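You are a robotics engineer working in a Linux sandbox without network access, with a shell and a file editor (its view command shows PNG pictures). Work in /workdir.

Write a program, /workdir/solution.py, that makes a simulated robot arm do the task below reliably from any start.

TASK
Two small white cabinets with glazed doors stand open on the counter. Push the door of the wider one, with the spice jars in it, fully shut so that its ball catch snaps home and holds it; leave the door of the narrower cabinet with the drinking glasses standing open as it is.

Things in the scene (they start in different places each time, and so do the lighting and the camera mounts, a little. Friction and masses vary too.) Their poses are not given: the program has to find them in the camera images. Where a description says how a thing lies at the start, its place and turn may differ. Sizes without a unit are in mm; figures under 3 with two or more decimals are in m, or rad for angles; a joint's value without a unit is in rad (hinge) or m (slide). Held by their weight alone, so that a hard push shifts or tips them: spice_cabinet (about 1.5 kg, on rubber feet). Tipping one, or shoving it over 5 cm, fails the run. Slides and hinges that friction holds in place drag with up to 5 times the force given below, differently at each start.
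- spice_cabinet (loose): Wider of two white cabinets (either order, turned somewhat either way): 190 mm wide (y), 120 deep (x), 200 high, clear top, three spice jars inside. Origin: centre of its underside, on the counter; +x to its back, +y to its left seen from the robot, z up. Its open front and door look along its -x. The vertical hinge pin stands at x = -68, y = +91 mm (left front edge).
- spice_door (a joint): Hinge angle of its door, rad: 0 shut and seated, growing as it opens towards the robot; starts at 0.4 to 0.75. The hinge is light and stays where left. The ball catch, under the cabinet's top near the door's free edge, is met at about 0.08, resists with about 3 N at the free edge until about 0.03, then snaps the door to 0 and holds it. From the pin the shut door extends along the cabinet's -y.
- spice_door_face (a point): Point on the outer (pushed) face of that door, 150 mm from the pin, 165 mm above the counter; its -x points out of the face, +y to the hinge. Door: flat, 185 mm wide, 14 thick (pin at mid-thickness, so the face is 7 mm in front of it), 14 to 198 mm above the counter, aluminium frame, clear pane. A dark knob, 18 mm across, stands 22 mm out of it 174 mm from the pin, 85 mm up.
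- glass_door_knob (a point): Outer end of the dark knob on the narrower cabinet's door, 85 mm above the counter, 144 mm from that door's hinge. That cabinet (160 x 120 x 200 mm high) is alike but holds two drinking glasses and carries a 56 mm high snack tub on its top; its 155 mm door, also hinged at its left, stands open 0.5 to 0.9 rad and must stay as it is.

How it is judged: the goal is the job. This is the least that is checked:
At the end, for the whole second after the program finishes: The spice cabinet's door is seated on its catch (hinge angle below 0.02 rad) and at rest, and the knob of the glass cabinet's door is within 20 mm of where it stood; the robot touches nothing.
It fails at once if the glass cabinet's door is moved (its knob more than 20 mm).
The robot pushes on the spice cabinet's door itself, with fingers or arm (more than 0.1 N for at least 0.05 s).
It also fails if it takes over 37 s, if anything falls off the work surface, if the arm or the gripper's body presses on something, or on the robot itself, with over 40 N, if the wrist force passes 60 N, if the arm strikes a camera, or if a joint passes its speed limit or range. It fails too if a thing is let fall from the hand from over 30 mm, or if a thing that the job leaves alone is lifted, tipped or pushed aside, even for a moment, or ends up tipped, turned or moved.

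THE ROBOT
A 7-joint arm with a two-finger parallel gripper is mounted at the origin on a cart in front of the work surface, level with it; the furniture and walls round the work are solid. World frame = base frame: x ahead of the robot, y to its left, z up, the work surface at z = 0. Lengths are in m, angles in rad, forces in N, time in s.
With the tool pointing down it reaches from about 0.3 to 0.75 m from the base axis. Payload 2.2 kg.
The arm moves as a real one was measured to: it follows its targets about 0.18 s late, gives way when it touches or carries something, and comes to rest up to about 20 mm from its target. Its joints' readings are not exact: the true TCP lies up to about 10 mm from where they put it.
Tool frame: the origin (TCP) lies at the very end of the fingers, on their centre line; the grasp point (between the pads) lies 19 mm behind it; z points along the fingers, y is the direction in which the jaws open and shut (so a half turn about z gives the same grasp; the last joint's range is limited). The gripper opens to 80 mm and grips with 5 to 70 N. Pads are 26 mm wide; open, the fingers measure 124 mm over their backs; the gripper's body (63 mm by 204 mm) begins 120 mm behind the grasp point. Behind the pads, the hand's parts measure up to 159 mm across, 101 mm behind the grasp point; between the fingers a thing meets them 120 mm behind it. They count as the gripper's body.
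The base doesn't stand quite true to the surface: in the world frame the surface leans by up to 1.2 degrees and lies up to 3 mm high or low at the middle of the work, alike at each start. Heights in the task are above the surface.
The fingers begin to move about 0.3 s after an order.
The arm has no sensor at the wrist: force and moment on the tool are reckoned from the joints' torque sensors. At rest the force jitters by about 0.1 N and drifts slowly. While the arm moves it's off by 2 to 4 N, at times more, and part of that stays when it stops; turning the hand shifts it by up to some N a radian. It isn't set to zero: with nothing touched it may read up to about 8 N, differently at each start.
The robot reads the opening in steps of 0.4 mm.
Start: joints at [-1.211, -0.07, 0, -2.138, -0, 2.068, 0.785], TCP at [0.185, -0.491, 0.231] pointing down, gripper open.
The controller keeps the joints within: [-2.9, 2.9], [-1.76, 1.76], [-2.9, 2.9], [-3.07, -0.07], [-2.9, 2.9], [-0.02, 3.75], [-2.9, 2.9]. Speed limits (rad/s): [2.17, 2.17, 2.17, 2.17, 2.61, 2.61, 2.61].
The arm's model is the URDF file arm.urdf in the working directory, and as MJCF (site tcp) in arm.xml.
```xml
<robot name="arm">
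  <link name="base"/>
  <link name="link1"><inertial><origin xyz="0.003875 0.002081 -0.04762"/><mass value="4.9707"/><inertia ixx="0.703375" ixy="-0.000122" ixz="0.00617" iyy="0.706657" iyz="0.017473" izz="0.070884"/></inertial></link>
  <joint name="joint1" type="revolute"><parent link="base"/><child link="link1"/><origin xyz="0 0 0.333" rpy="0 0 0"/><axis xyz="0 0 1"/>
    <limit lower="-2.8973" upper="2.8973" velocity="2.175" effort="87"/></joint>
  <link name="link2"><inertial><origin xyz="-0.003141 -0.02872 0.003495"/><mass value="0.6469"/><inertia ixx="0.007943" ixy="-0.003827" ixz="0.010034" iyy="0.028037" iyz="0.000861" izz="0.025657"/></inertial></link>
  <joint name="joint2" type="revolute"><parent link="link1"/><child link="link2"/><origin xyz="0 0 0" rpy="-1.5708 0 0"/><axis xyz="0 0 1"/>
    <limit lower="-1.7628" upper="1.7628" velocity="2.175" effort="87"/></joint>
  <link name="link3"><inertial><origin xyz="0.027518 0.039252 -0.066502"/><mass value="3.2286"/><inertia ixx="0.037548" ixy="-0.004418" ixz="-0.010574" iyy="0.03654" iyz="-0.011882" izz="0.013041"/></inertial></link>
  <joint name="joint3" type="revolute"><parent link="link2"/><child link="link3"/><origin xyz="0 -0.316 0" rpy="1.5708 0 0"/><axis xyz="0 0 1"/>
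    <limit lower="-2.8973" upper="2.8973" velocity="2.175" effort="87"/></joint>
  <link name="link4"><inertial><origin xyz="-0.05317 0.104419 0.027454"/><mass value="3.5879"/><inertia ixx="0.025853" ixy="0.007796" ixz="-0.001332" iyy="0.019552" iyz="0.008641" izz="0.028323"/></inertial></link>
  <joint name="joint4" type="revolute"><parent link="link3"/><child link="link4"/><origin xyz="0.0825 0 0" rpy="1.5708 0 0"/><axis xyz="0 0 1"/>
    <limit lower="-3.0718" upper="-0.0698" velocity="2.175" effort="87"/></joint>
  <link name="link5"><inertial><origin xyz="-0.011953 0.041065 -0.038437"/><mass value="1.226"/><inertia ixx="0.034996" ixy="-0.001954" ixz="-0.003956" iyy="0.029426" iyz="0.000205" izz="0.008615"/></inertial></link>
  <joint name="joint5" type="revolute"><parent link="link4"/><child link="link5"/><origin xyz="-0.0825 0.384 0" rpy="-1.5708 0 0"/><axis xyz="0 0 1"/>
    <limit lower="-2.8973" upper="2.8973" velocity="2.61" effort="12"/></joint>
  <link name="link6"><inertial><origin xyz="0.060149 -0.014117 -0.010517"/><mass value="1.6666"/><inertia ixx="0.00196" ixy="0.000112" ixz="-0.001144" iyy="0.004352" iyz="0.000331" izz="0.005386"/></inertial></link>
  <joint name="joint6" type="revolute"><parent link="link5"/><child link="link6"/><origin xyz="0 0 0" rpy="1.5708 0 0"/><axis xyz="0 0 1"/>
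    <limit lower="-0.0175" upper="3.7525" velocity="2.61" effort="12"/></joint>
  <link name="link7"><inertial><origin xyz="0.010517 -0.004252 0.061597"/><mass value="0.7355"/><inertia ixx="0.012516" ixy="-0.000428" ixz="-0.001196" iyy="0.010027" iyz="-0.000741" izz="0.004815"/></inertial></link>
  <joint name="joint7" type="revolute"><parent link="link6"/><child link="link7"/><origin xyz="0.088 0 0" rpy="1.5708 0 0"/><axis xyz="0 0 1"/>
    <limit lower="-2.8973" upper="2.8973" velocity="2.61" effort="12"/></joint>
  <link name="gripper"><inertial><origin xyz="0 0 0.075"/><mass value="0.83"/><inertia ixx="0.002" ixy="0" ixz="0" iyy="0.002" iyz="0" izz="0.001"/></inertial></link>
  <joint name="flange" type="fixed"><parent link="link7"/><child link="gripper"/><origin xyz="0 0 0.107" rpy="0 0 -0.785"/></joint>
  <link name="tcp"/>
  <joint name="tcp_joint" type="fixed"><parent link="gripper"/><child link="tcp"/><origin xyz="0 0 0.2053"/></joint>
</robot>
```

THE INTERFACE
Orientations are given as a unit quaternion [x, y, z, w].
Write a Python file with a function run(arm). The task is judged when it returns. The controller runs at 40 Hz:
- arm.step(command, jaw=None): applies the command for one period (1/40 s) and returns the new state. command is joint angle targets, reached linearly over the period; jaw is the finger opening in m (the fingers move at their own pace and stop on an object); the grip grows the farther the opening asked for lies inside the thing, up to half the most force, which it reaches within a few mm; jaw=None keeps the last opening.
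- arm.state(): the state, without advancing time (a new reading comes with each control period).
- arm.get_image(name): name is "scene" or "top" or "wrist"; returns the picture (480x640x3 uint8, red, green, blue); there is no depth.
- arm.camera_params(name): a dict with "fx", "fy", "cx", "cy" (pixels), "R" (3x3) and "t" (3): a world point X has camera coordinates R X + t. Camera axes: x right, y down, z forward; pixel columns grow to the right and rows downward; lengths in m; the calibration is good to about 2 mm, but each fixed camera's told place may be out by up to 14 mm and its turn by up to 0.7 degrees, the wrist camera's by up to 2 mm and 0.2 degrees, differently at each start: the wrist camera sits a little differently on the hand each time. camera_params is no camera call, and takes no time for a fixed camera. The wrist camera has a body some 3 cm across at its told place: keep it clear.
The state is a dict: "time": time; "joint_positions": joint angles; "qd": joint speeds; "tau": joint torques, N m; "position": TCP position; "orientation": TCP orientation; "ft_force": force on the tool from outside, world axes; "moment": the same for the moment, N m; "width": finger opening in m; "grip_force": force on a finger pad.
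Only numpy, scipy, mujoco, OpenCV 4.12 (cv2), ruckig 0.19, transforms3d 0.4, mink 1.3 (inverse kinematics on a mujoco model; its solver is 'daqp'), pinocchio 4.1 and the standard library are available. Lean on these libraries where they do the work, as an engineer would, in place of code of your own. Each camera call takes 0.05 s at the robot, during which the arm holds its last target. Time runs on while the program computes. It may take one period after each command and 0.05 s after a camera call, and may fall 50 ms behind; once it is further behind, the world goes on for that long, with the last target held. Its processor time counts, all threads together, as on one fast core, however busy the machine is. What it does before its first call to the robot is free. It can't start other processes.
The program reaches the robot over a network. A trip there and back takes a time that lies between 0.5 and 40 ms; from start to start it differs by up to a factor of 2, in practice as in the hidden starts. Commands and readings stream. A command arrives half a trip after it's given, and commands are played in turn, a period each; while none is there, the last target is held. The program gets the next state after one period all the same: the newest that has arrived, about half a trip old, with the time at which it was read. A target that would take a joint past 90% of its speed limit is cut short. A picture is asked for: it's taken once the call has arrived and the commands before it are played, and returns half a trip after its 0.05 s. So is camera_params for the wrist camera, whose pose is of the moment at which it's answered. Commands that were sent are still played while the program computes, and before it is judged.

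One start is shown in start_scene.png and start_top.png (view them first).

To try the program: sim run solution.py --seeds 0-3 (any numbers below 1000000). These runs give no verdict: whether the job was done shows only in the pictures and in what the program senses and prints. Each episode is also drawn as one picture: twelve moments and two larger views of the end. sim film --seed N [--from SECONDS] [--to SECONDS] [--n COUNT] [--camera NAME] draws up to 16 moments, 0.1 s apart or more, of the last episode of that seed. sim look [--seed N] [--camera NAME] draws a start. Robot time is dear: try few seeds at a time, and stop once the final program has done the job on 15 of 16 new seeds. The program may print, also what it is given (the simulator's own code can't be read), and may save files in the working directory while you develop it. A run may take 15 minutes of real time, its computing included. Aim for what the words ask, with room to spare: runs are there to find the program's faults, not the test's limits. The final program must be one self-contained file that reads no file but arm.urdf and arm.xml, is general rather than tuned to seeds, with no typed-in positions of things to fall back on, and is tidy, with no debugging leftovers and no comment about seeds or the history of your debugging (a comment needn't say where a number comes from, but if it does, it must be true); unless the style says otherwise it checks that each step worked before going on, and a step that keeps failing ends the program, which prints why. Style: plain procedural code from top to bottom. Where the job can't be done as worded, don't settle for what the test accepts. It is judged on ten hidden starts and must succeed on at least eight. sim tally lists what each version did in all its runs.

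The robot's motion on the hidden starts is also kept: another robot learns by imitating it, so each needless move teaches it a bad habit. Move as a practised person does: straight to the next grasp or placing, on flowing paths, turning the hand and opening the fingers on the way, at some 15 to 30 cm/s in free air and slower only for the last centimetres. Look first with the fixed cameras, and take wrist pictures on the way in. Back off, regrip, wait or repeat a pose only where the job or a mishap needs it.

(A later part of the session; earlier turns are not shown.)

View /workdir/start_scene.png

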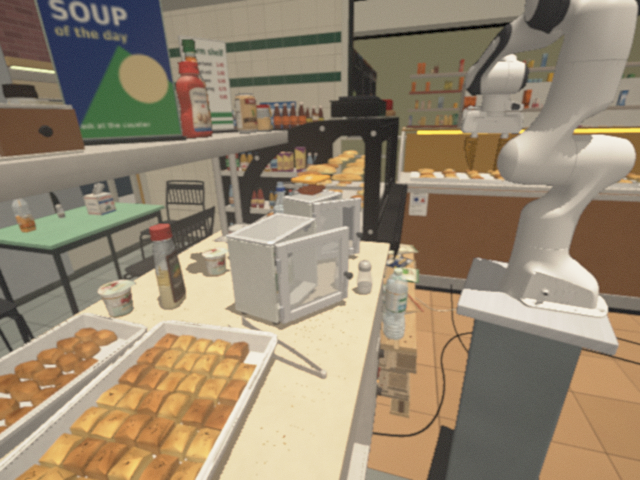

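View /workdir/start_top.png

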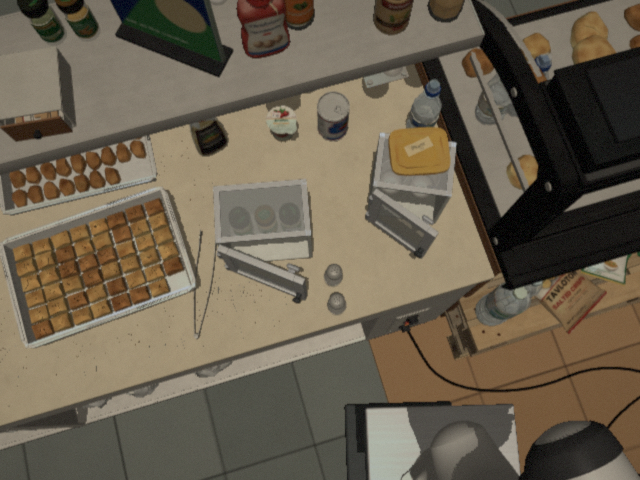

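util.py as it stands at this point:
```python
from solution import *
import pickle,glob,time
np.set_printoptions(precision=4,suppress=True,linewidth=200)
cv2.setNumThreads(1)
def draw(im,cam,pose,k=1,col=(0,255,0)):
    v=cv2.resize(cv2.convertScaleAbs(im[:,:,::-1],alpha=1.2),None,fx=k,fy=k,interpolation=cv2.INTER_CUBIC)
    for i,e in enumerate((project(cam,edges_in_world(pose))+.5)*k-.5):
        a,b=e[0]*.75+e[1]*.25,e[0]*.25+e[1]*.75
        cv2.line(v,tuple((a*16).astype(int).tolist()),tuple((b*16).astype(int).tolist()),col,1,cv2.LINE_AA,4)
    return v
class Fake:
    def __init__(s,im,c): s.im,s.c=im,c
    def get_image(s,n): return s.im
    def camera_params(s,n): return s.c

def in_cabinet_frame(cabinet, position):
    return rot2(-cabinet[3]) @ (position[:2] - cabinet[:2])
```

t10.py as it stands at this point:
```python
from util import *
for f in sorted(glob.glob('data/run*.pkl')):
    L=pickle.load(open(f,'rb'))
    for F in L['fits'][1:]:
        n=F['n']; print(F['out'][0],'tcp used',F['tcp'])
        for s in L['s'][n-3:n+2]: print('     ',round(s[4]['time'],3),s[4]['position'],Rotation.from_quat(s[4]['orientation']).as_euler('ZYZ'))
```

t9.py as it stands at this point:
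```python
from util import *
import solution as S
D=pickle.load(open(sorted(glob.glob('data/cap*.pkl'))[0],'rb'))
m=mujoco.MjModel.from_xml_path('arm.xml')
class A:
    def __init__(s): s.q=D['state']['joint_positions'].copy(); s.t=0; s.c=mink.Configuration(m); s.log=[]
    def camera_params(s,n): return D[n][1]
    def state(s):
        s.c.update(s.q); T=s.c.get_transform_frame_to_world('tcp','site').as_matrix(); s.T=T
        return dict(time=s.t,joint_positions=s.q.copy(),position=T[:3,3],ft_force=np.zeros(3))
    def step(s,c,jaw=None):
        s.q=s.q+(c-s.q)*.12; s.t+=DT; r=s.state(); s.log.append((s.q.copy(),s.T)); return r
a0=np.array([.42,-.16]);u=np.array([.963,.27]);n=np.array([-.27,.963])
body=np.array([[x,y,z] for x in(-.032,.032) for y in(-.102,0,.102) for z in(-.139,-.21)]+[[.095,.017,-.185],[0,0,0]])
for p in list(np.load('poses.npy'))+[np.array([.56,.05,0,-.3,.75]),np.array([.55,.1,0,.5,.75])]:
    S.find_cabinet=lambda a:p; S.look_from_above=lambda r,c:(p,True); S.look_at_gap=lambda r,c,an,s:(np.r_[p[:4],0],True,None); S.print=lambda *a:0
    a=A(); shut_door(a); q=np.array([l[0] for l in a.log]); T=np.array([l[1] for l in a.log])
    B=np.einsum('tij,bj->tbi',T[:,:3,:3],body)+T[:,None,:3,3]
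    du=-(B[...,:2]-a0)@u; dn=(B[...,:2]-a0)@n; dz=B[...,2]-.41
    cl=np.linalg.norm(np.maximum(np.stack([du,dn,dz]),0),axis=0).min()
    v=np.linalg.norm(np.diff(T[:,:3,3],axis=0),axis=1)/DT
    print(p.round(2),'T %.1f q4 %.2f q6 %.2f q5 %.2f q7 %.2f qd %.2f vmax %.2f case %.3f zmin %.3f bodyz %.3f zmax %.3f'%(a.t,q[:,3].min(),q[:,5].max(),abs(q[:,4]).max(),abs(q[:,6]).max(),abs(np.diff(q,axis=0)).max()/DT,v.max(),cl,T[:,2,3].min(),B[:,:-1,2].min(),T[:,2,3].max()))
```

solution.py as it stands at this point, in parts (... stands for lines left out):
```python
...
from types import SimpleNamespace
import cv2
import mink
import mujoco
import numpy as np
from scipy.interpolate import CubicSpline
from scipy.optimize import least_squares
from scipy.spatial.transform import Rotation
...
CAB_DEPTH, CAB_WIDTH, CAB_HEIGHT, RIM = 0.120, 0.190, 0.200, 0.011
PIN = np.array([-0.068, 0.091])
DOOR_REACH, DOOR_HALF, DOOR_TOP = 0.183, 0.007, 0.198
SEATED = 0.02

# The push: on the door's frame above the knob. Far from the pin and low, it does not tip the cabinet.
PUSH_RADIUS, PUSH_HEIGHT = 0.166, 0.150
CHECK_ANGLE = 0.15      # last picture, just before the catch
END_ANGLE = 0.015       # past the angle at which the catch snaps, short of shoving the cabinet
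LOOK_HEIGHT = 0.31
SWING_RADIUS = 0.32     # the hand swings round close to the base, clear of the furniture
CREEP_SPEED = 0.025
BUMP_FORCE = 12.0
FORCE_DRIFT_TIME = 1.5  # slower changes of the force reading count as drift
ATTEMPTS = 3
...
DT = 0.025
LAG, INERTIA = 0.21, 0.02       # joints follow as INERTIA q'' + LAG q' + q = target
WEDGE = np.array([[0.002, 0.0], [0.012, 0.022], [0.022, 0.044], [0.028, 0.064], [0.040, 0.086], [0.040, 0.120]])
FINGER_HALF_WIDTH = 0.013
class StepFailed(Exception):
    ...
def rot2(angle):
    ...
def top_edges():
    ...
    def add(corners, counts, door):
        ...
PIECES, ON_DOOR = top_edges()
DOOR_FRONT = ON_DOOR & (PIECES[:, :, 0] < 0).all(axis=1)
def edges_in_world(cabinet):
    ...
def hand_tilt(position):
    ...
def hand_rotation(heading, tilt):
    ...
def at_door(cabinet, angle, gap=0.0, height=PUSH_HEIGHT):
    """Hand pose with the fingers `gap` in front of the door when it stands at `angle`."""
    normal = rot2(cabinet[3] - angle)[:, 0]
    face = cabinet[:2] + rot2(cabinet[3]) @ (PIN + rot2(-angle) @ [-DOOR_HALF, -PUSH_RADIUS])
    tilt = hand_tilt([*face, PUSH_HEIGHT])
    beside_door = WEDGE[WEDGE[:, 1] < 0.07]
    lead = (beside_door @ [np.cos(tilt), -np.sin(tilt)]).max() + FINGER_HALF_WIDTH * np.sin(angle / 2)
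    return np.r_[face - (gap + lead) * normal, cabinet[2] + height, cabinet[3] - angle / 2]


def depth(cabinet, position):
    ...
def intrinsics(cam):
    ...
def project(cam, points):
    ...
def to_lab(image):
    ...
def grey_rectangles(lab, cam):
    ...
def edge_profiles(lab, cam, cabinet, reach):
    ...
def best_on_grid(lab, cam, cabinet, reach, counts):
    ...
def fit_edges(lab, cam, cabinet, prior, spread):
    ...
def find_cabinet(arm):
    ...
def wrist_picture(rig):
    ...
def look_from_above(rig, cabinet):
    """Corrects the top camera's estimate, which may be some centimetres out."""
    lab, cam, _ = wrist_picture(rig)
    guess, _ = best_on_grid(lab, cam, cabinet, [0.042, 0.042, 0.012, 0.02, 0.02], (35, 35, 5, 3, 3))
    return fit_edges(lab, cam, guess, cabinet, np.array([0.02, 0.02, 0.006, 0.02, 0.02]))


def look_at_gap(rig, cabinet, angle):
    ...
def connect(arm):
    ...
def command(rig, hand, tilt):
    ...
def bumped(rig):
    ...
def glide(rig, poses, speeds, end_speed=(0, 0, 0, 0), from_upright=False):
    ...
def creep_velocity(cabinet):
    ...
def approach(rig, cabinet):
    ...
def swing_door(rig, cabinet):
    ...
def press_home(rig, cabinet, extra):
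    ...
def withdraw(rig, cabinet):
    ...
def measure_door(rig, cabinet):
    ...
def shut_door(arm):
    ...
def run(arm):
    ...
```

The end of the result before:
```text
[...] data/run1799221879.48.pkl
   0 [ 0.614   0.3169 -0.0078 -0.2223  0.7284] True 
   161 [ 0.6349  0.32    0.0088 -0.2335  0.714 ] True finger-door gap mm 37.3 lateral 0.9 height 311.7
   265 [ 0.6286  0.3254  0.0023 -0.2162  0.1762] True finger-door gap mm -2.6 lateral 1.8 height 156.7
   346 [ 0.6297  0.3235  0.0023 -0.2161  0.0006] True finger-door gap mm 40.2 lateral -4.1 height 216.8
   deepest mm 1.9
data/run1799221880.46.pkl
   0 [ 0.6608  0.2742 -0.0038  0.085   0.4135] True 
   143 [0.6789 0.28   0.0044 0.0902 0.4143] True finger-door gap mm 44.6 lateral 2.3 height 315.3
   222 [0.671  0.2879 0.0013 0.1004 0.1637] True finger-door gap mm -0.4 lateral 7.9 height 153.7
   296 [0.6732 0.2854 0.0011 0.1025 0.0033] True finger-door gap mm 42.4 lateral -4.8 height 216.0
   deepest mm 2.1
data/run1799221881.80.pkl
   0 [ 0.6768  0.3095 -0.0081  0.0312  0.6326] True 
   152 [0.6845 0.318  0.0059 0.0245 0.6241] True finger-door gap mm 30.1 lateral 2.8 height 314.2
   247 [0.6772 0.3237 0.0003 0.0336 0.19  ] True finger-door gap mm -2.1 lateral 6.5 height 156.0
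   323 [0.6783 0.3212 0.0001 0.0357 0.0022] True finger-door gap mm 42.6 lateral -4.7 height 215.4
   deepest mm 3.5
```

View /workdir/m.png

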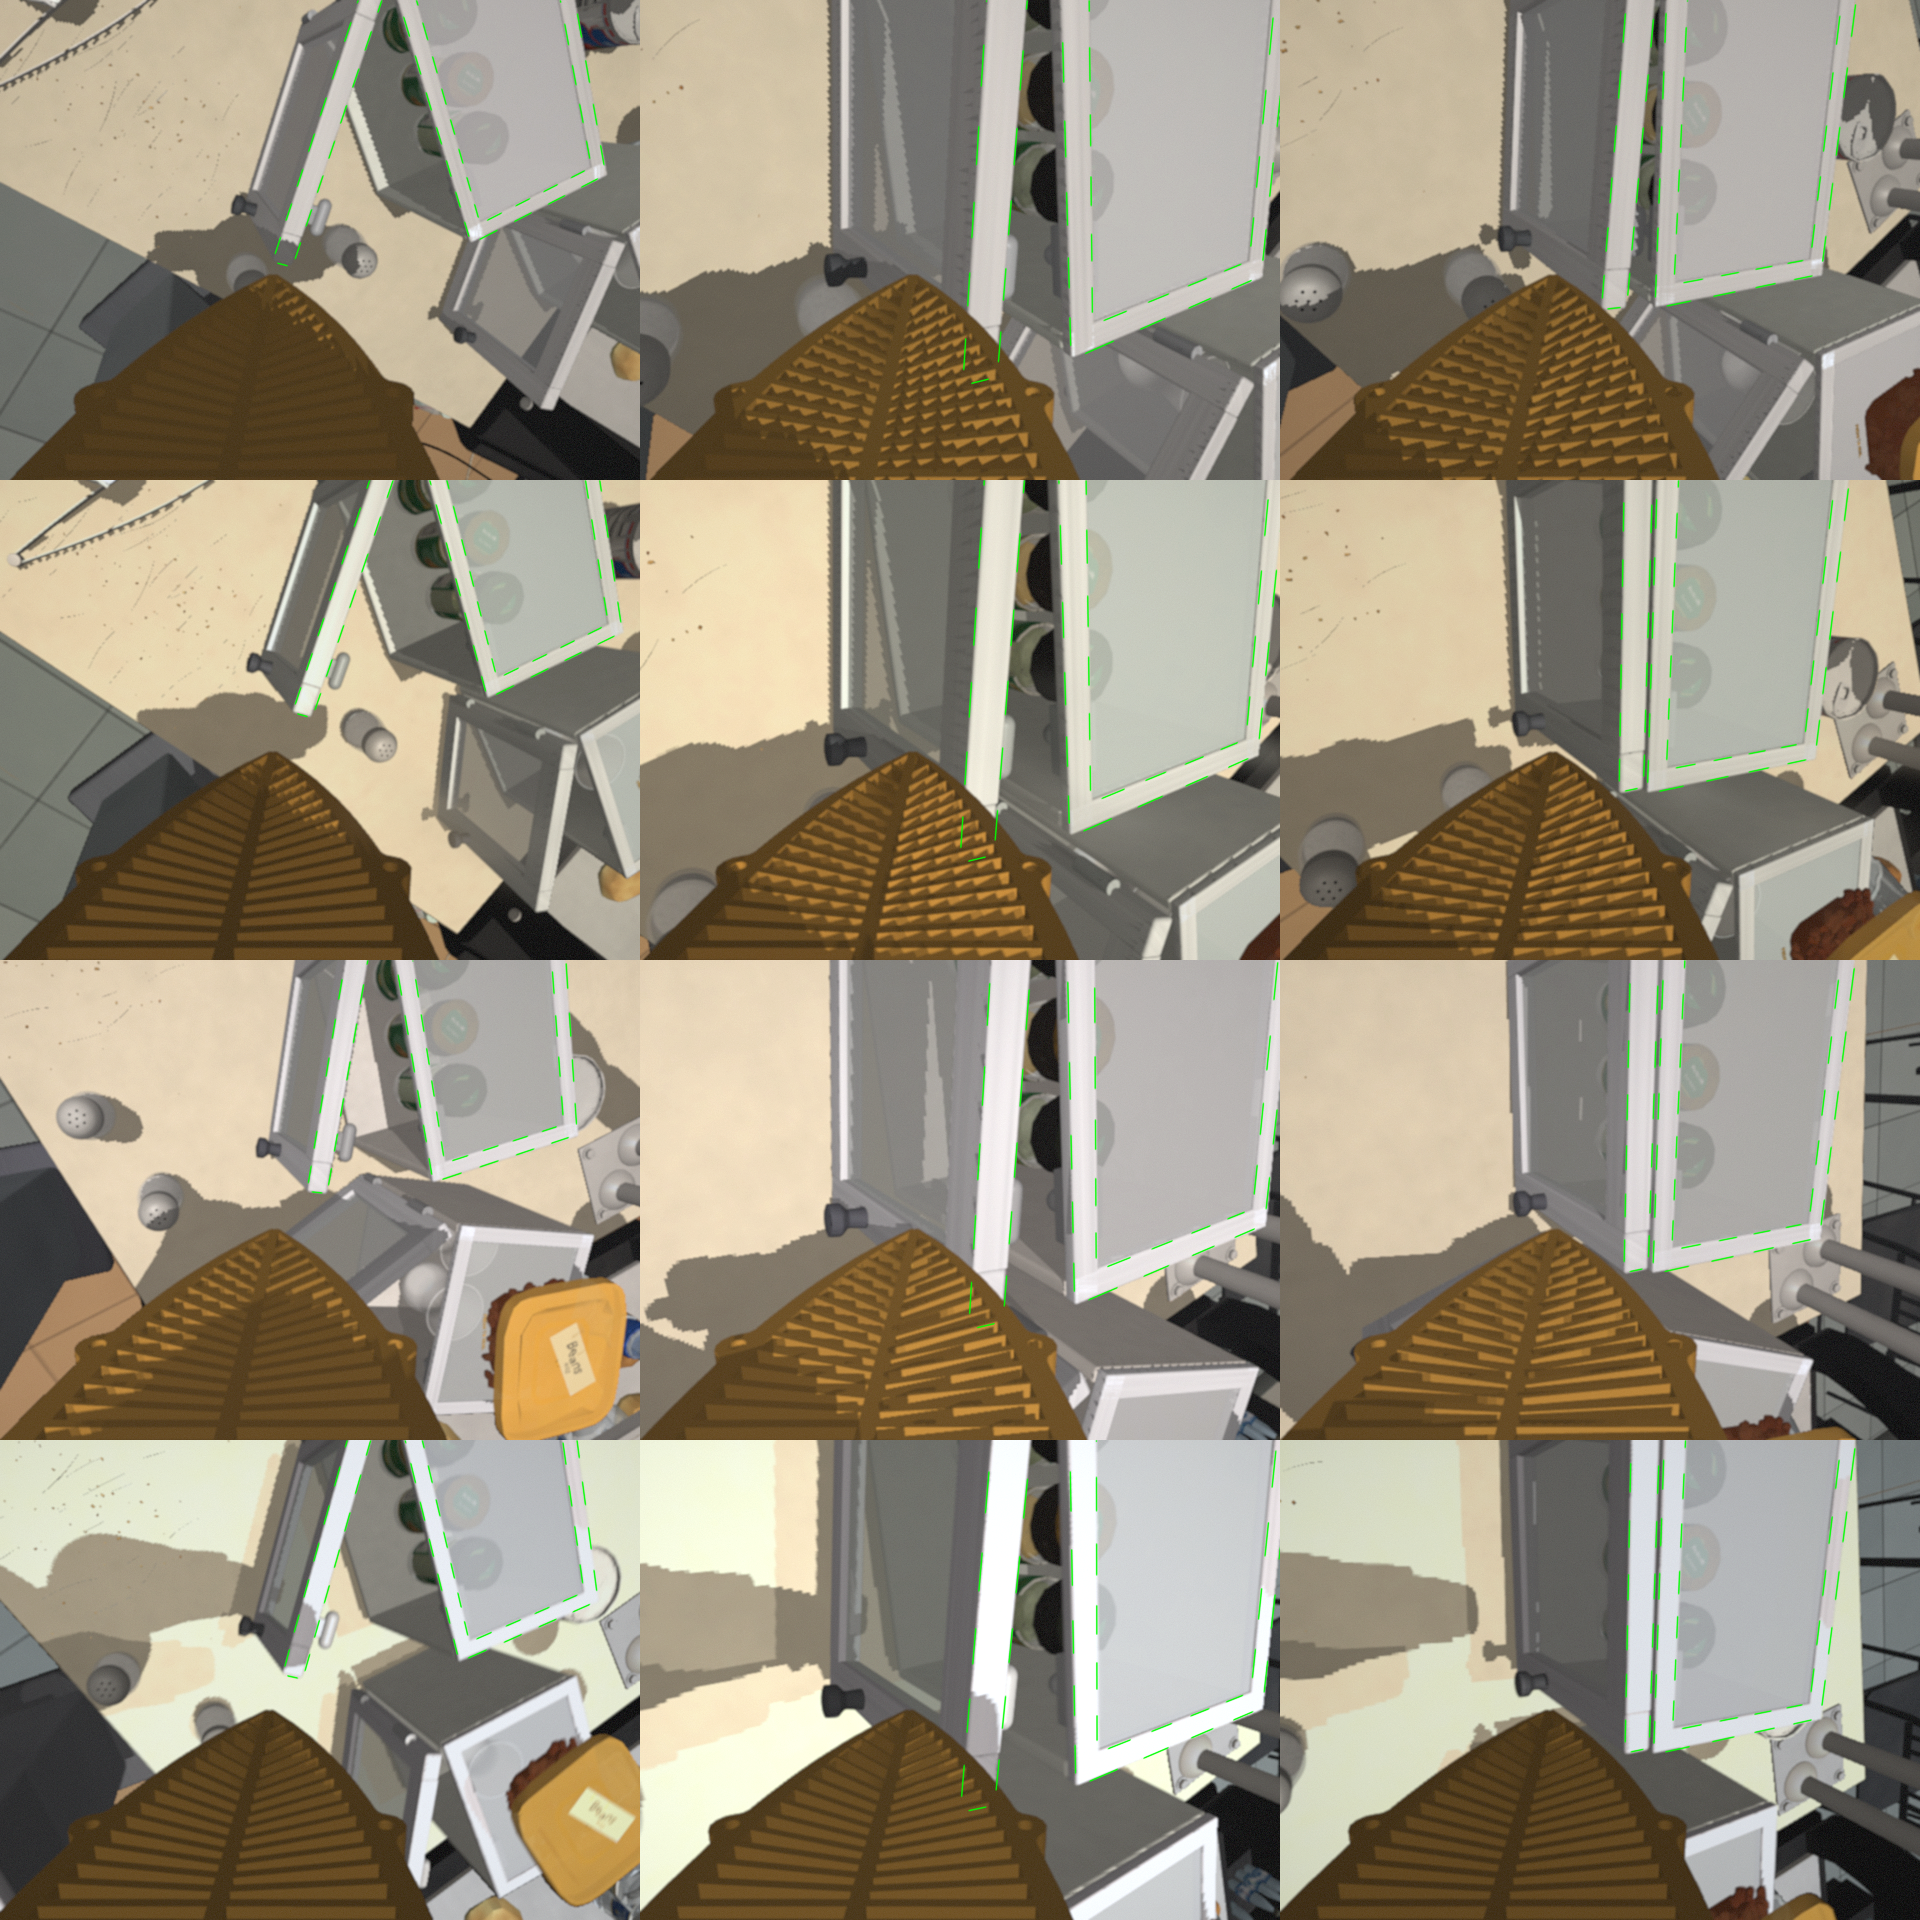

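```bash
cd /workdir; sed -i 's/END_ANGLE = 0.015 /END_ANGLE = 0.021 /; s/(35, 35, 5, 3, 3)/(29, 29, 5, 3, 3)/' solution.py
cat > t11.py <<'E'
from util import *
import solution as S
fs=sorted(glob.glob('data/run*.pkl'))
for f in fs[-3:]:
    L=pickle.load(open(f,'rb')); t=np.array([s[4]['time'] for s in L['s']]); P=np.array([s[4]['position'] for s in L['s']]); F=np.array([s[4]['ft_force'] for s in L['s']])
    v=np.linalg.norm(np.diff(P,axis=0),axis=1)/np.diff(t); print((v[::5]*100).round().astype(int), 'gaps',np.diff(t)[np.diff(t)>.04])
    b=F[0].copy();m=0
    for x in F: b+=DT/1.5*(x-b); m=max(m,np.linalg.norm(x-b))
    print('max force dev',m)
for f in fs:
    L=pickle.load(open(f,'rb')); F=L['fits'][1]; lab=to_lab(F['img']); lab[F['mask']]=np.nan
    S.wrist_picture=lambda r:(lab,F['cam'],None); worst=0;bad=0; rng=np.random.default_rng(0); t=time.time()
    for k in range(20):
        pr=F['out'][0]+rng.uniform(-1,1,5)*[.036,.036,.008,.025,.03]; p,ok=look_from_above(None,pr); bad+=not ok
        worst=max(worst,np.linalg.norm(at_door(p,p[4])[:2]-at_door(F['out'][0],F['out'][0][4])[:2]))
    print('perturbed prior: worst mm %.1f untrusted %d, %.0f ms'%(worst*1000,bad,(time.time()-t)*50))
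E
OMP_NUM_THREADS=1 python t11.py; sim film --seed 121 --from 3 --to 9.2 --n 12 --camera top
```

```text
[ 0  1  2  6 10 14 18 20 22 24 26 28 29 30 31 31 32 33 32 31 31 31 30 29 29 26 24 21 19 17 14 11  7  4  8 15 21 20 18 15 12 10 10 10  8  7  9  9  7  7  6  7  6  3  1  2  3  3  1  1  3  4  4  1  4  9
 17 20 12] gaps [0.0834 0.0916]
max force dev 5.025434612026252
[ 0  1  2  6 11 17 21 22 24 26 28 30 31 31 32 32 31 30 30 30 31 30 27 25 22 19 16 14 11  4  7 14 17 18 17 17 16 14 10  8  7  8  8  7  5  2  2  2  3  1  1  3  6  1  0  8 17 21 15] gaps [0.0917 0.0833]
max force dev 5.964650361290521
[ 0  1  2  6 11 16 20 22 23 25 28 29 31 32 32 32 32 31 31 31 30 31 30 27 24 22 20 18 15 12  8  4  8 15 19 19 18 16 14 11 11 10  7  8  8  8  6  5  7  7  3  2  2  3  2  0  2  5  3  1  5 13 20 18  8] gaps [0.0916 0.0834]
max force dev 5.9849741015133375
perturbed prior: worst mm 0.2 untrusted 0, 65 ms
perturbed prior: worst mm 0.2 untrusted 0, 71 ms
perturbed prior: worst mm 0.1 untrusted 0, 68 ms
perturbed prior: worst mm 0.2 untrusted 0, 64 ms
perturbed prior: worst mm 0.2 untrusted 0, 66 ms
perturbed prior: worst mm 0.2 untrusted 0, 65 ms
perturbed prior: worst mm 0.1 untrusted 0, 63 ms
perturbed prior: worst mm 0.2 untrusted 0, 63 ms
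picture: /workdir/pics/part_0_121.png
```

View /workdir/pics/part_0_121.png

```bash
cd /workdir; sed -n '1,45p;205,400p' solution.py
```

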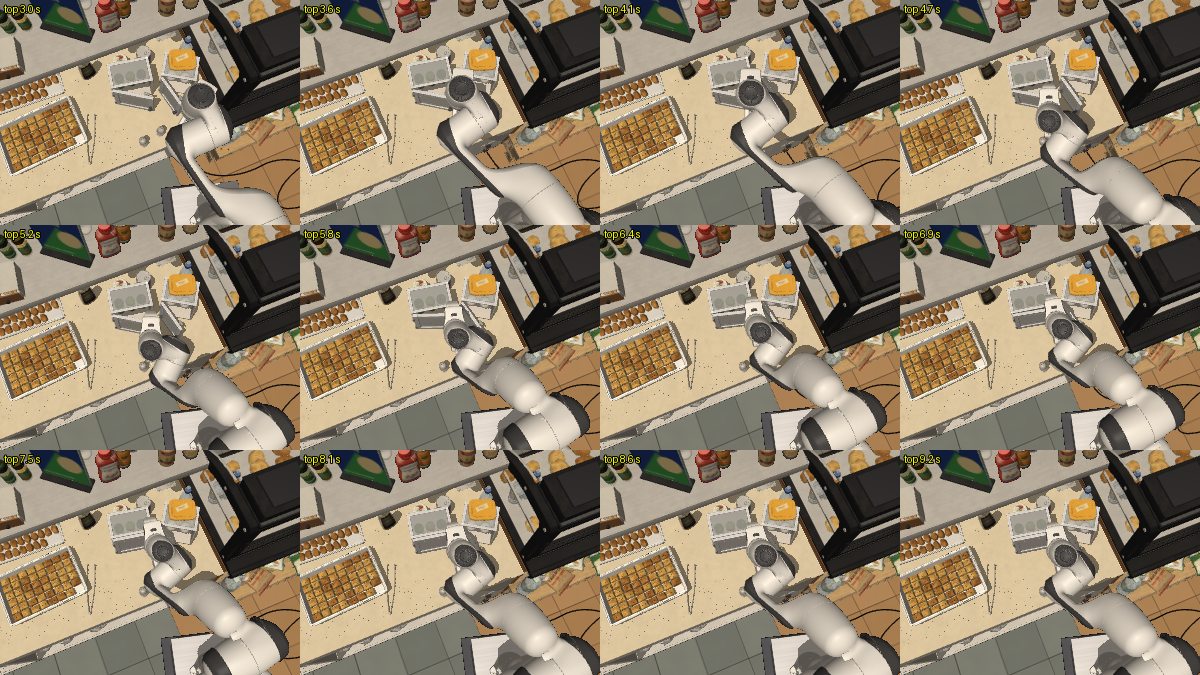

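```text
"""Push the spice cabinet's door shut onto its ball catch.

The top camera finds the cabinet and its door, wrist pictures taken on the way in correct that,
and the shut fingers push the door round its hinge. A last wrist picture checks that it is seated.

A cabinet pose is [x, y, z, yaw, door angle]. A hand pose is [x, y, z, heading].
"""
from types import SimpleNamespace

import cv2
import mink
import mujoco
import numpy as np
from scipy.interpolate import CubicSpline
from scipy.optimize import least_squares
from scipy.spatial.transform import Rotation

# The spice cabinet.
CAB_DEPTH, CAB_WIDTH, CAB_HEIGHT, RIM = 0.120, 0.190, 0.200, 0.011
PIN = np.array([-0.068, 0.091])
DOOR_REACH, DOOR_HALF, DOOR_TOP = 0.183, 0.007, 0.198
SEATED = 0.02

# The push: on the door's frame above the knob. Far from the pin and low, it does not tip the cabinet.
PUSH_RADIUS, PUSH_HEIGHT = 0.166, 0.150
CHECK_ANGLE = 0.15      # last picture, just before the catch
END_ANGLE = 0.021       # past the angle at which the catch snaps, short of shoving the cabinet
LOOK_HEIGHT = 0.31
SWING_RADIUS = 0.32     # the hand swings round close to the base, clear of the furniture
CREEP_SPEED = 0.025
BUMP_FORCE = 12.0
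FORCE_DRIFT_TIME = 1.5  # slower changes of the force reading count as drift
ATTEMPTS = 3

# The arm. The shut fingers form a wedge, given as (half thickness, distance behind the TCP).
DT = 0.025
LAG, INERTIA = 0.21, 0.02       # joints follow as INERTIA q'' + LAG q' + q = target
WEDGE = np.array([[0.002, 0.0], [0.012, 0.022], [0.022, 0.044], [0.028, 0.064], [0.040, 0.086], [0.040, 0.120]])
FINGER_HALF_WIDTH = 0.013


class StepFailed(Exception):
    pass


    matched[piece] = np.abs(jacobian[piece] @ change - shift) < np.maximum(0.001 * scale[piece], 0.7)
    trusted = all((matched & part).sum() >= max(3, 0.4 * (seen & part).sum()) for part in (DOOR_FRONT, ~ON_DOOR))
    return cabinet, trusted


def find_cabinet(arm):
    """The spice cabinet from the top camera: the only one with a bare 190 x 120 mm top, with its door."""
    for _ in range(ATTEMPTS):
        lab, cam = to_lab(arm.get_image("top")), arm.camera_params("top")
        options = []
        for rectangle in grey_rectangles(lab, cam)[:5]:
            for angle in (0.40, 0.52, 0.64, 0.76):
                options.append(best_on_grid(lab, cam, rectangle + [0, 0, 0, 0, angle],
                                            [0.003, 0.003, 0, 0.03, 0.06], (3, 3, 1, 5, 9)))
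        guess = max(options, key=lambda option: option[1])[0]
        cabinet, trusted = fit_edges(lab, cam, guess, guess, np.array([0.01, 0.01, 0.004, 0.05, 0.05]))
        if trusted:
            return cabinet * [1, 1, 0, 1, 1]
    raise StepFailed("the top camera does not show the spice cabinet with its door open")


def wrist_picture(rig):
    """A wrist picture with the fingers blanked, the camera's pose when it was taken, and the TCP then."""
    before = rig.arm.state()
    image = rig.arm.get_image("wrist")
    after = rig.arm.state()
    lab = to_lab(image)
    share = np.clip(1 - 0.05 / max(after["time"] - before["time"], 0.05), 0, 1)
    rig.measured.update((1 - share) * np.array(before["joint_positions"]) + share * np.array(after["joint_positions"]))
    tcp = rig.measured.get_transform_frame_to_world("tcp", "site").as_matrix()
    view = rig.mount @ np.linalg.inv(tcp)
    cam = dict(rig.wrist, R=view[:3, :3], t=view[:3, 3])
    corners = np.array([[x, side * (half + 0.003), -back] for half, back in WEDGE for side in (-1, 1)
                        for x in (-FINGER_HALF_WIDTH, FINGER_HALF_WIDTH)])
    outline = project(cam, corners @ tcp[:3, :3].T + tcp[:3, 3]).astype(np.int32)
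    cv2.fillConvexPoly(lab, cv2.convexHull(outline), (np.nan,) * 3)
    return lab, cam, tcp[:3, 3]


def look_from_above(rig, cabinet):
    """Corrects the top camera's estimate, which may be some centimetres out."""
    lab, cam, _ = wrist_picture(rig)
    guess, _ = best_on_grid(lab, cam, cabinet, [0.042, 0.042, 0.012, 0.02, 0.02], (29, 29, 5, 3, 3))
    return fit_edges(lab, cam, guess, cabinet, np.array([0.02, 0.02, 0.006, 0.02, 0.02]))


def look_at_gap(rig, cabinet, angle):
    """Measures the nearly shut door, expected at about `angle`. Also gives the TCP at that moment."""
    lab, cam, tcp = wrist_picture(rig)
    prior = np.r_[cabinet[:4], angle]
    guess, _ = best_on_grid(lab, cam, prior, [0.018, 0.014, 0.009, 0, 0.12], (25, 15, 7, 1, 31))
    return *fit_edges(lab, cam, guess, prior, np.array([0.008, 0.008, 0.005, 0.015, 0.1])), tcp


# ---------------------------------------------------------------- motion

def connect(arm):
    """Everything the motion and the wrist pictures keep between steps."""
    model = mujoco.MjModel.from_xml_path("arm.xml")
    rig = SimpleNamespace(arm=arm, planned=mink.Configuration(model), measured=mink.Configuration(model),
                          hand_task=mink.FrameTask("tcp", "site", 1.0, 0.3),
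                          posture=mink.PostureTask(model, [1e-3, 1e-3, 2e-2, 1e-3, 1e-3, 1e-3, 1e-3]),
                          limits=[mink.ConfigurationLimit(model, min_distance_from_limits=0.08)])
    rig.wrist, rig.state = arm.camera_params("wrist"), arm.state()
    joints = np.array(rig.state["joint_positions"])
    rig.planned.update(joints)
    rig.posture.set_target(joints)
    tcp = rig.planned.get_transform_frame_to_world("tcp", "site").as_matrix()
    rig.mount = np.vstack([np.column_stack([rig.wrist["R"], rig.wrist["t"]]), [0, 0, 0, 1]]) @ tcp
    rig.hand, rig.speed = np.r_[tcp[:3, 3], np.arctan2(tcp[1, 1], tcp[0, 1])], np.zeros(4)
    rig.expected, rig.expected_speed, rig.trim = joints, np.zeros(7), np.zeros(7)
    rig.free_force = np.array(rig.state["ft_force"])
    return rig


def command(rig, hand, tilt):
    """One control period. A PI term on the joints takes out the arm's sag and friction."""
    rotation = mink.SO3.from_matrix(hand_rotation(hand[3], tilt))
    rig.hand_task.set_target(mink.SE3.from_rotation_and_translation(rotation, hand[:3]))
    for _ in range(2):
        velocity = mink.solve_ik(rig.planned, [rig.hand_task, rig.posture], DT, "daqp", 1e-6, limits=rig.limits)
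        rig.planned.integrate_inplace(velocity, DT)
    error = np.clip(rig.expected - rig.state["joint_positions"], -0.04, 0.04)
    rig.trim = np.clip(rig.trim + 2.5 * DT * error, -0.06, 0.06)
    state = rig.arm.step(rig.planned.q + rig.trim + 0.5 * error, jaw=0.0)
    for _ in range(round((state["time"] - rig.state["time"]) / DT)):
        rig.expected = rig.expected + DT * rig.expected_speed
        rig.expected_speed += DT * (rig.planned.q - rig.expected - LAG * rig.expected_speed) / INERTIA
    rig.free_force += DT / FORCE_DRIFT_TIME * (state["ft_force"] - rig.free_force)
    rig.state, rig.hand = state, hand


def bumped(rig):
    return np.linalg.norm(rig.state["ft_force"] - rig.free_force) > BUMP_FORCE


def glide(rig, poses, speeds, end_speed=(0, 0, 0, 0), from_upright=False):
    """Carries on from the present pose and speed through the hand poses, each stretch at its mean speed."""
    poses = np.array([rig.hand, *poses])
    stretches = np.linalg.norm(np.diff(poses[:, :3], axis=0), axis=1) / speeds
    times = np.r_[0, np.cumsum(np.maximum(np.round(stretches / DT), 2) * DT)]
    path = CubicSpline(times, poses, bc_type=((1, rig.speed), (1, end_speed)))
    for t in np.arange(DT, times[-1] + DT / 2, DT):
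        hand = path(t)
        tilt = hand_tilt(poses[-1]) * (t / times[-1]) ** 2 if from_upright else hand_tilt(hand)
        command(rig, hand, tilt)
        if bumped(rig):
            for back in np.linspace(t, max(t - 0.6, 0), 30):
                command(rig, path(back), tilt)
            raise StepFailed("the hand ran into something")
    rig.speed = np.array(end_speed, float)


def creep_velocity(cabinet):
    return np.r_[CREEP_SPEED * rot2(cabinet[3])[:, 0], 0, 0]


# ---------------------------------------------------------------- the job

def approach(rig, cabinet):
    """Swings round to above the door and returns the cabinet as the wrist camera sees it."""
    above = at_door(cabinet, cabinet[4], 0.025, LOOK_HEIGHT)
    bearing = (np.arctan2(rig.hand[1], rig.hand[0]) + np.arctan2(above[1], above[0])) / 2
    via = np.r_[SWING_RADIUS * rot2(bearing)[:, 0], LOOK_HEIGHT, (rig.hand[3] + above[3]) / 2]
    glide(rig, [via, above], [0.22, 0.22], (0, 0, -0.07, 0), from_upright=True)
    for _ in range(ATTEMPTS):
        seen, trusted = look_from_above(rig, cabinet)
        if trusted:
            return seen
        glide(rig, [rig.hand + [0, 0, 0.025, 0]], [0.05])
    raise StepFailed("the wrist camera does not find the door where the top camera saw it")


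def swing_door(rig, cabinet):
    """Comes down in front of the door and takes it round to just before the catch."""
    angle = max(cabinet[4], CHECK_ANGLE + 0.03)
    arc = np.linspace(angle, CHECK_ANGLE, 2 + int((angle - CHECK_ANGLE) / 0.15))
    poses = [at_door(cabinet, angle, 0.028, PUSH_HEIGHT + 0.03), *(at_door(cabinet, a) for a in arc)]
    speeds = [0.16, 0.10, *np.interp(arc[1:], [CHECK_ANGLE, 0.35], [0.05, 0.08])]
    glide(rig, poses, speeds, creep_velocity(cabinet))


def press_home(rig, cabinet, extra):
    """Measures what is left of the gap and pushes that far, through the catch. Returns the cabinet as seen."""
    seen, trusted, tcp = look_at_gap(rig, cabinet, CHECK_ANGLE)
    if trusted:
        cabinet = seen
        overlap = depth(cabinet, tcp) - depth(cabinet, at_door(cabinet, cabinet[4]))
        if overlap > -0.004:    # the fingers are on the door, so any gap or overlap is calibration error
            extra += np.clip(overlap, -0.002, 0.005)
    enough = depth(cabinet, at_door(cabinet, END_ANGLE, -extra))
    start, goal = rig.hand, at_door(cabinet, 0.0, -extra)
    goal[2] = start[2]
    duration = np.linalg.norm(goal[:3] - start[:3]) / CREEP_SPEED
    for t in np.arange(DT, duration + 1.5, DT):
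        hand = start + (goal - start) * min(t / duration, 1.0)
        command(rig, hand, hand_tilt(hand))
        if depth(cabinet, rig.state["position"]) > enough or bumped(rig):
            break
    return cabinet


def withdraw(rig, cabinet):
    """Takes the hand back and up from the door."""
    rig.speed = -creep_velocity(cabinet)
    glide(rig, [at_door(cabinet, 0.0, 0.045, PUSH_HEIGHT + 0.06)], [0.11])
    for _ in range(8):
        command(rig, rig.hand, hand_tilt(rig.hand))


def measure_door(rig, cabinet):
    for _ in range(ATTEMPTS):
        seen, trusted, _ = look_at_gap(rig, cabinet, 0.1)
        if trusted:
            return seen
        glide(rig, [rig.hand + [0, 0, 0.03, 0]], [0.06])
    raise StepFailed("the wrist camera cannot make out whether the door is shut")


def shut_door(arm):
    cabinet = find_cabinet(arm)
    rig = connect(arm)
    cabinet = approach(rig, cabinet)
    print(f"spice cabinet at ({cabinet[0]:.3f}, {cabinet[1]:.3f}), yaw {cabinet[3]:.2f}, door {cabinet[4]:.2f} rad")
    for attempt in range(ATTEMPTS):
        swing_door(rig, cabinet)
        cabinet = press_home(rig, cabinet, 0.003 * attempt)
        withdraw(rig, cabinet)
        cabinet = measure_door(rig, cabinet)
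        print(f"push {attempt + 1}: door at {cabinet[4]:.3f} rad")
        if cabinet[4] < SEATED:
            return
    raise StepFailed("the door does not stay on its catch")


def run(arm):
```

```bash
cd /workdir; python - <<'E'
s=open('solution.py').read()
def rep(a,b):
    global s
    assert a in s,a
    s=s.replace(a,b)
rep('''    lead = (beside_door @ [np.cos(tilt), -np.sin(tilt)]).max() + FINGER_HALF_WIDTH * np.sin(angle / 2)
    return np.r_[face - (gap + lead) * normal, cabinet[2] + height, cabinet[3] - angle / 2]
''','''    # The hand turns half as far as the door, and less to the left, where its tail would swing out to the right.
    heading = cabinet[3] - angle / 2
    heading -= 0.6 * max(heading - np.arctan2(face[1], face[0]), 0)
    askew = abs(heading - (cabinet[3] - angle))
    lead = (beside_door @ [np.cos(tilt), -np.sin(tilt)]).max() + FINGER_HALF_WIDTH * np.sin(askew)
    return np.r_[face - (gap + lead) * normal, cabinet[2] + height, heading]
''')
rep('''def press_home(rig, cabinet, extra):''','''def press_home(rig, cabinet, attempt):''')
rep('''    if trusted:
        cabinet = seen
        overlap''','''    if not trusted and attempt == 0:
        return cabinet          # the view from above alone is too rough to press by
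    extra = 0.003 * attempt
    if trusted:
        cabinet = seen
        overlap''')
rep("press_home(rig, cabinet, 0.003 * attempt)","press_home(rig, cabinet, attempt)")
rep("# last picture, just before the catch","# the gap is measured here, just before the catch")
open('solution.py','w').write(s)
E
for s in $(seq 200 279); do echo $s $(sim look --seed $s --camera top); done > looks.txt; tail -1 looks.txt
cat > t12.py <<'E'
from util import *
c=pickle.load(open(sorted(glob.glob('data/cap*.pkl'))[0],'rb'))['top'][1]
out=[];poses=[]
for l in open('looks.txt'):
    sd,_,f=l.split(); im=cv2.imread(f)[:,:,::-1].copy()
    try: p=find_cabinet(Fake(im,c))
    except StepFailed: print('FAIL',sd); p=np.zeros(5)
    poses.append(np.r_[p,int(sd)]); v=draw(im,c,p,col=(0,0,255))[100:330,190:490].copy(); cv2.putText(v,sd,(2,225),0,.5,(255,0,0)); out.append(cv2.resize(v,None,fx=.8,fy=.8,interpolation=cv2.INTER_AREA))
np.save('poses2.npy',poses); P=np.array(poses); print(P.min(0),P.max(0))
cv2.imwrite('m.png',np.vstack([np.hstack(out[i:i+8]) for i in range(0,80,8)]))
E
OMP_NUM_THREADS=1 python t12.py
python - <<'E'
s=open('/workdir/t9.py').read()
s=s[:s.index('for p in list')]+'''
res=[]
for pp in list(np.load('poses2.npy'))+[np.array([.6,.07,0,.55,.5,-1])]:
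    p=pp[:5]
    if p[1]>.2 or p[0]==0: continue
    S.find_cabinet=lambda a:p; S.look_from_above=lambda r,c:(p,True); S.look_at_gap=lambda r,c,an:(np.r_[p[:4],0],True,np.zeros(3)); S.print=lambda *a:0
    a=A(); shut_door(a); q=np.array([l[0] for l in a.log]); T=np.array([l[1] for l in a.log])
    def cl(B): return np.linalg.norm(np.maximum(np.stack([-(B[...,:2]-a0)@u,(B[...,:2]-a0)@n,B[...,2]-.41]),0),axis=0).min()
    B=np.einsum('tij,bj->tbi',T[:,:3,:3],body)+T[:,None,:3,3]
    W=[]
    for qq,t in zip(q[::3],T[::3]):
        a.c.update(qq); x=a.c.data.xpos; W+=[x[5].copy(),x[7].copy(),t[:3,3]-.24*t[:3,2],(x[4]*.3+x[5]*.7)]
    res.append((min(cl(B),cl(np.array(W))-.06),int(pp[5]),p.round(2),cl(B),q[:,3].min(),abs(q[:,6]).max(),abs(np.diff(q,axis=0)).max()/DT))
for r in sorted(res,key=lambda r:r[0])[:10]: print('%.3f'%r[0],r[1],r[2],np.round(r[3:],3))
'''
open('/workdir/t13.py','w').write(s)
E
OMP_NUM_THREADS=1 python t13.py
```

View /workdir/m.png

```text
279 picture: /workdir/pics/look_127.png
FAIL 201
FAIL 226
FAIL 265
[  0.       0.      -0.      -0.4917   0.     200.    ] [  0.698    0.3884  -0.       0.64     0.7578 279.    ]
0.017 -1 [0.6  0.07 0.   0.55 0.5 ] [ 0.033 -2.806  1.58   1.021]
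0.019 269 [ 0.62  0.04 -0.    0.31  0.56] [ 0.02  -2.836  1.367  0.958]
0.030 212 [ 0.61  0.01 -0.   -0.09  0.66] [ 0.03  -2.837  0.824  0.954]
0.041 240 [ 0.67  0.04  0.   -0.04  0.54] [ 0.041 -2.755  0.81   0.953]
0.043 244 [ 0.61  0.07 -0.    0.32  0.62] [ 0.047 -2.846  1.328  0.92 ]
0.057 242 [ 0.67  0.05 -0.   -0.06  0.69] [ 0.057 -2.741  0.785  0.983]
0.060 224 [ 0.58  0.09 -0.    0.11  0.46] [ 0.06  -2.85   0.949  0.961]
0.061 220 [ 0.59  0.16 -0.    0.54  0.46] [ 0.061 -2.827  1.421  0.936]
0.061 271 [ 0.59  0.05 -0.   -0.04  0.58] [ 0.061 -2.843  0.788  0.965]
0.062 241 [ 0.61  0.14 -0.    0.39  0.44] [ 0.062 -2.83   1.26   0.937]
```

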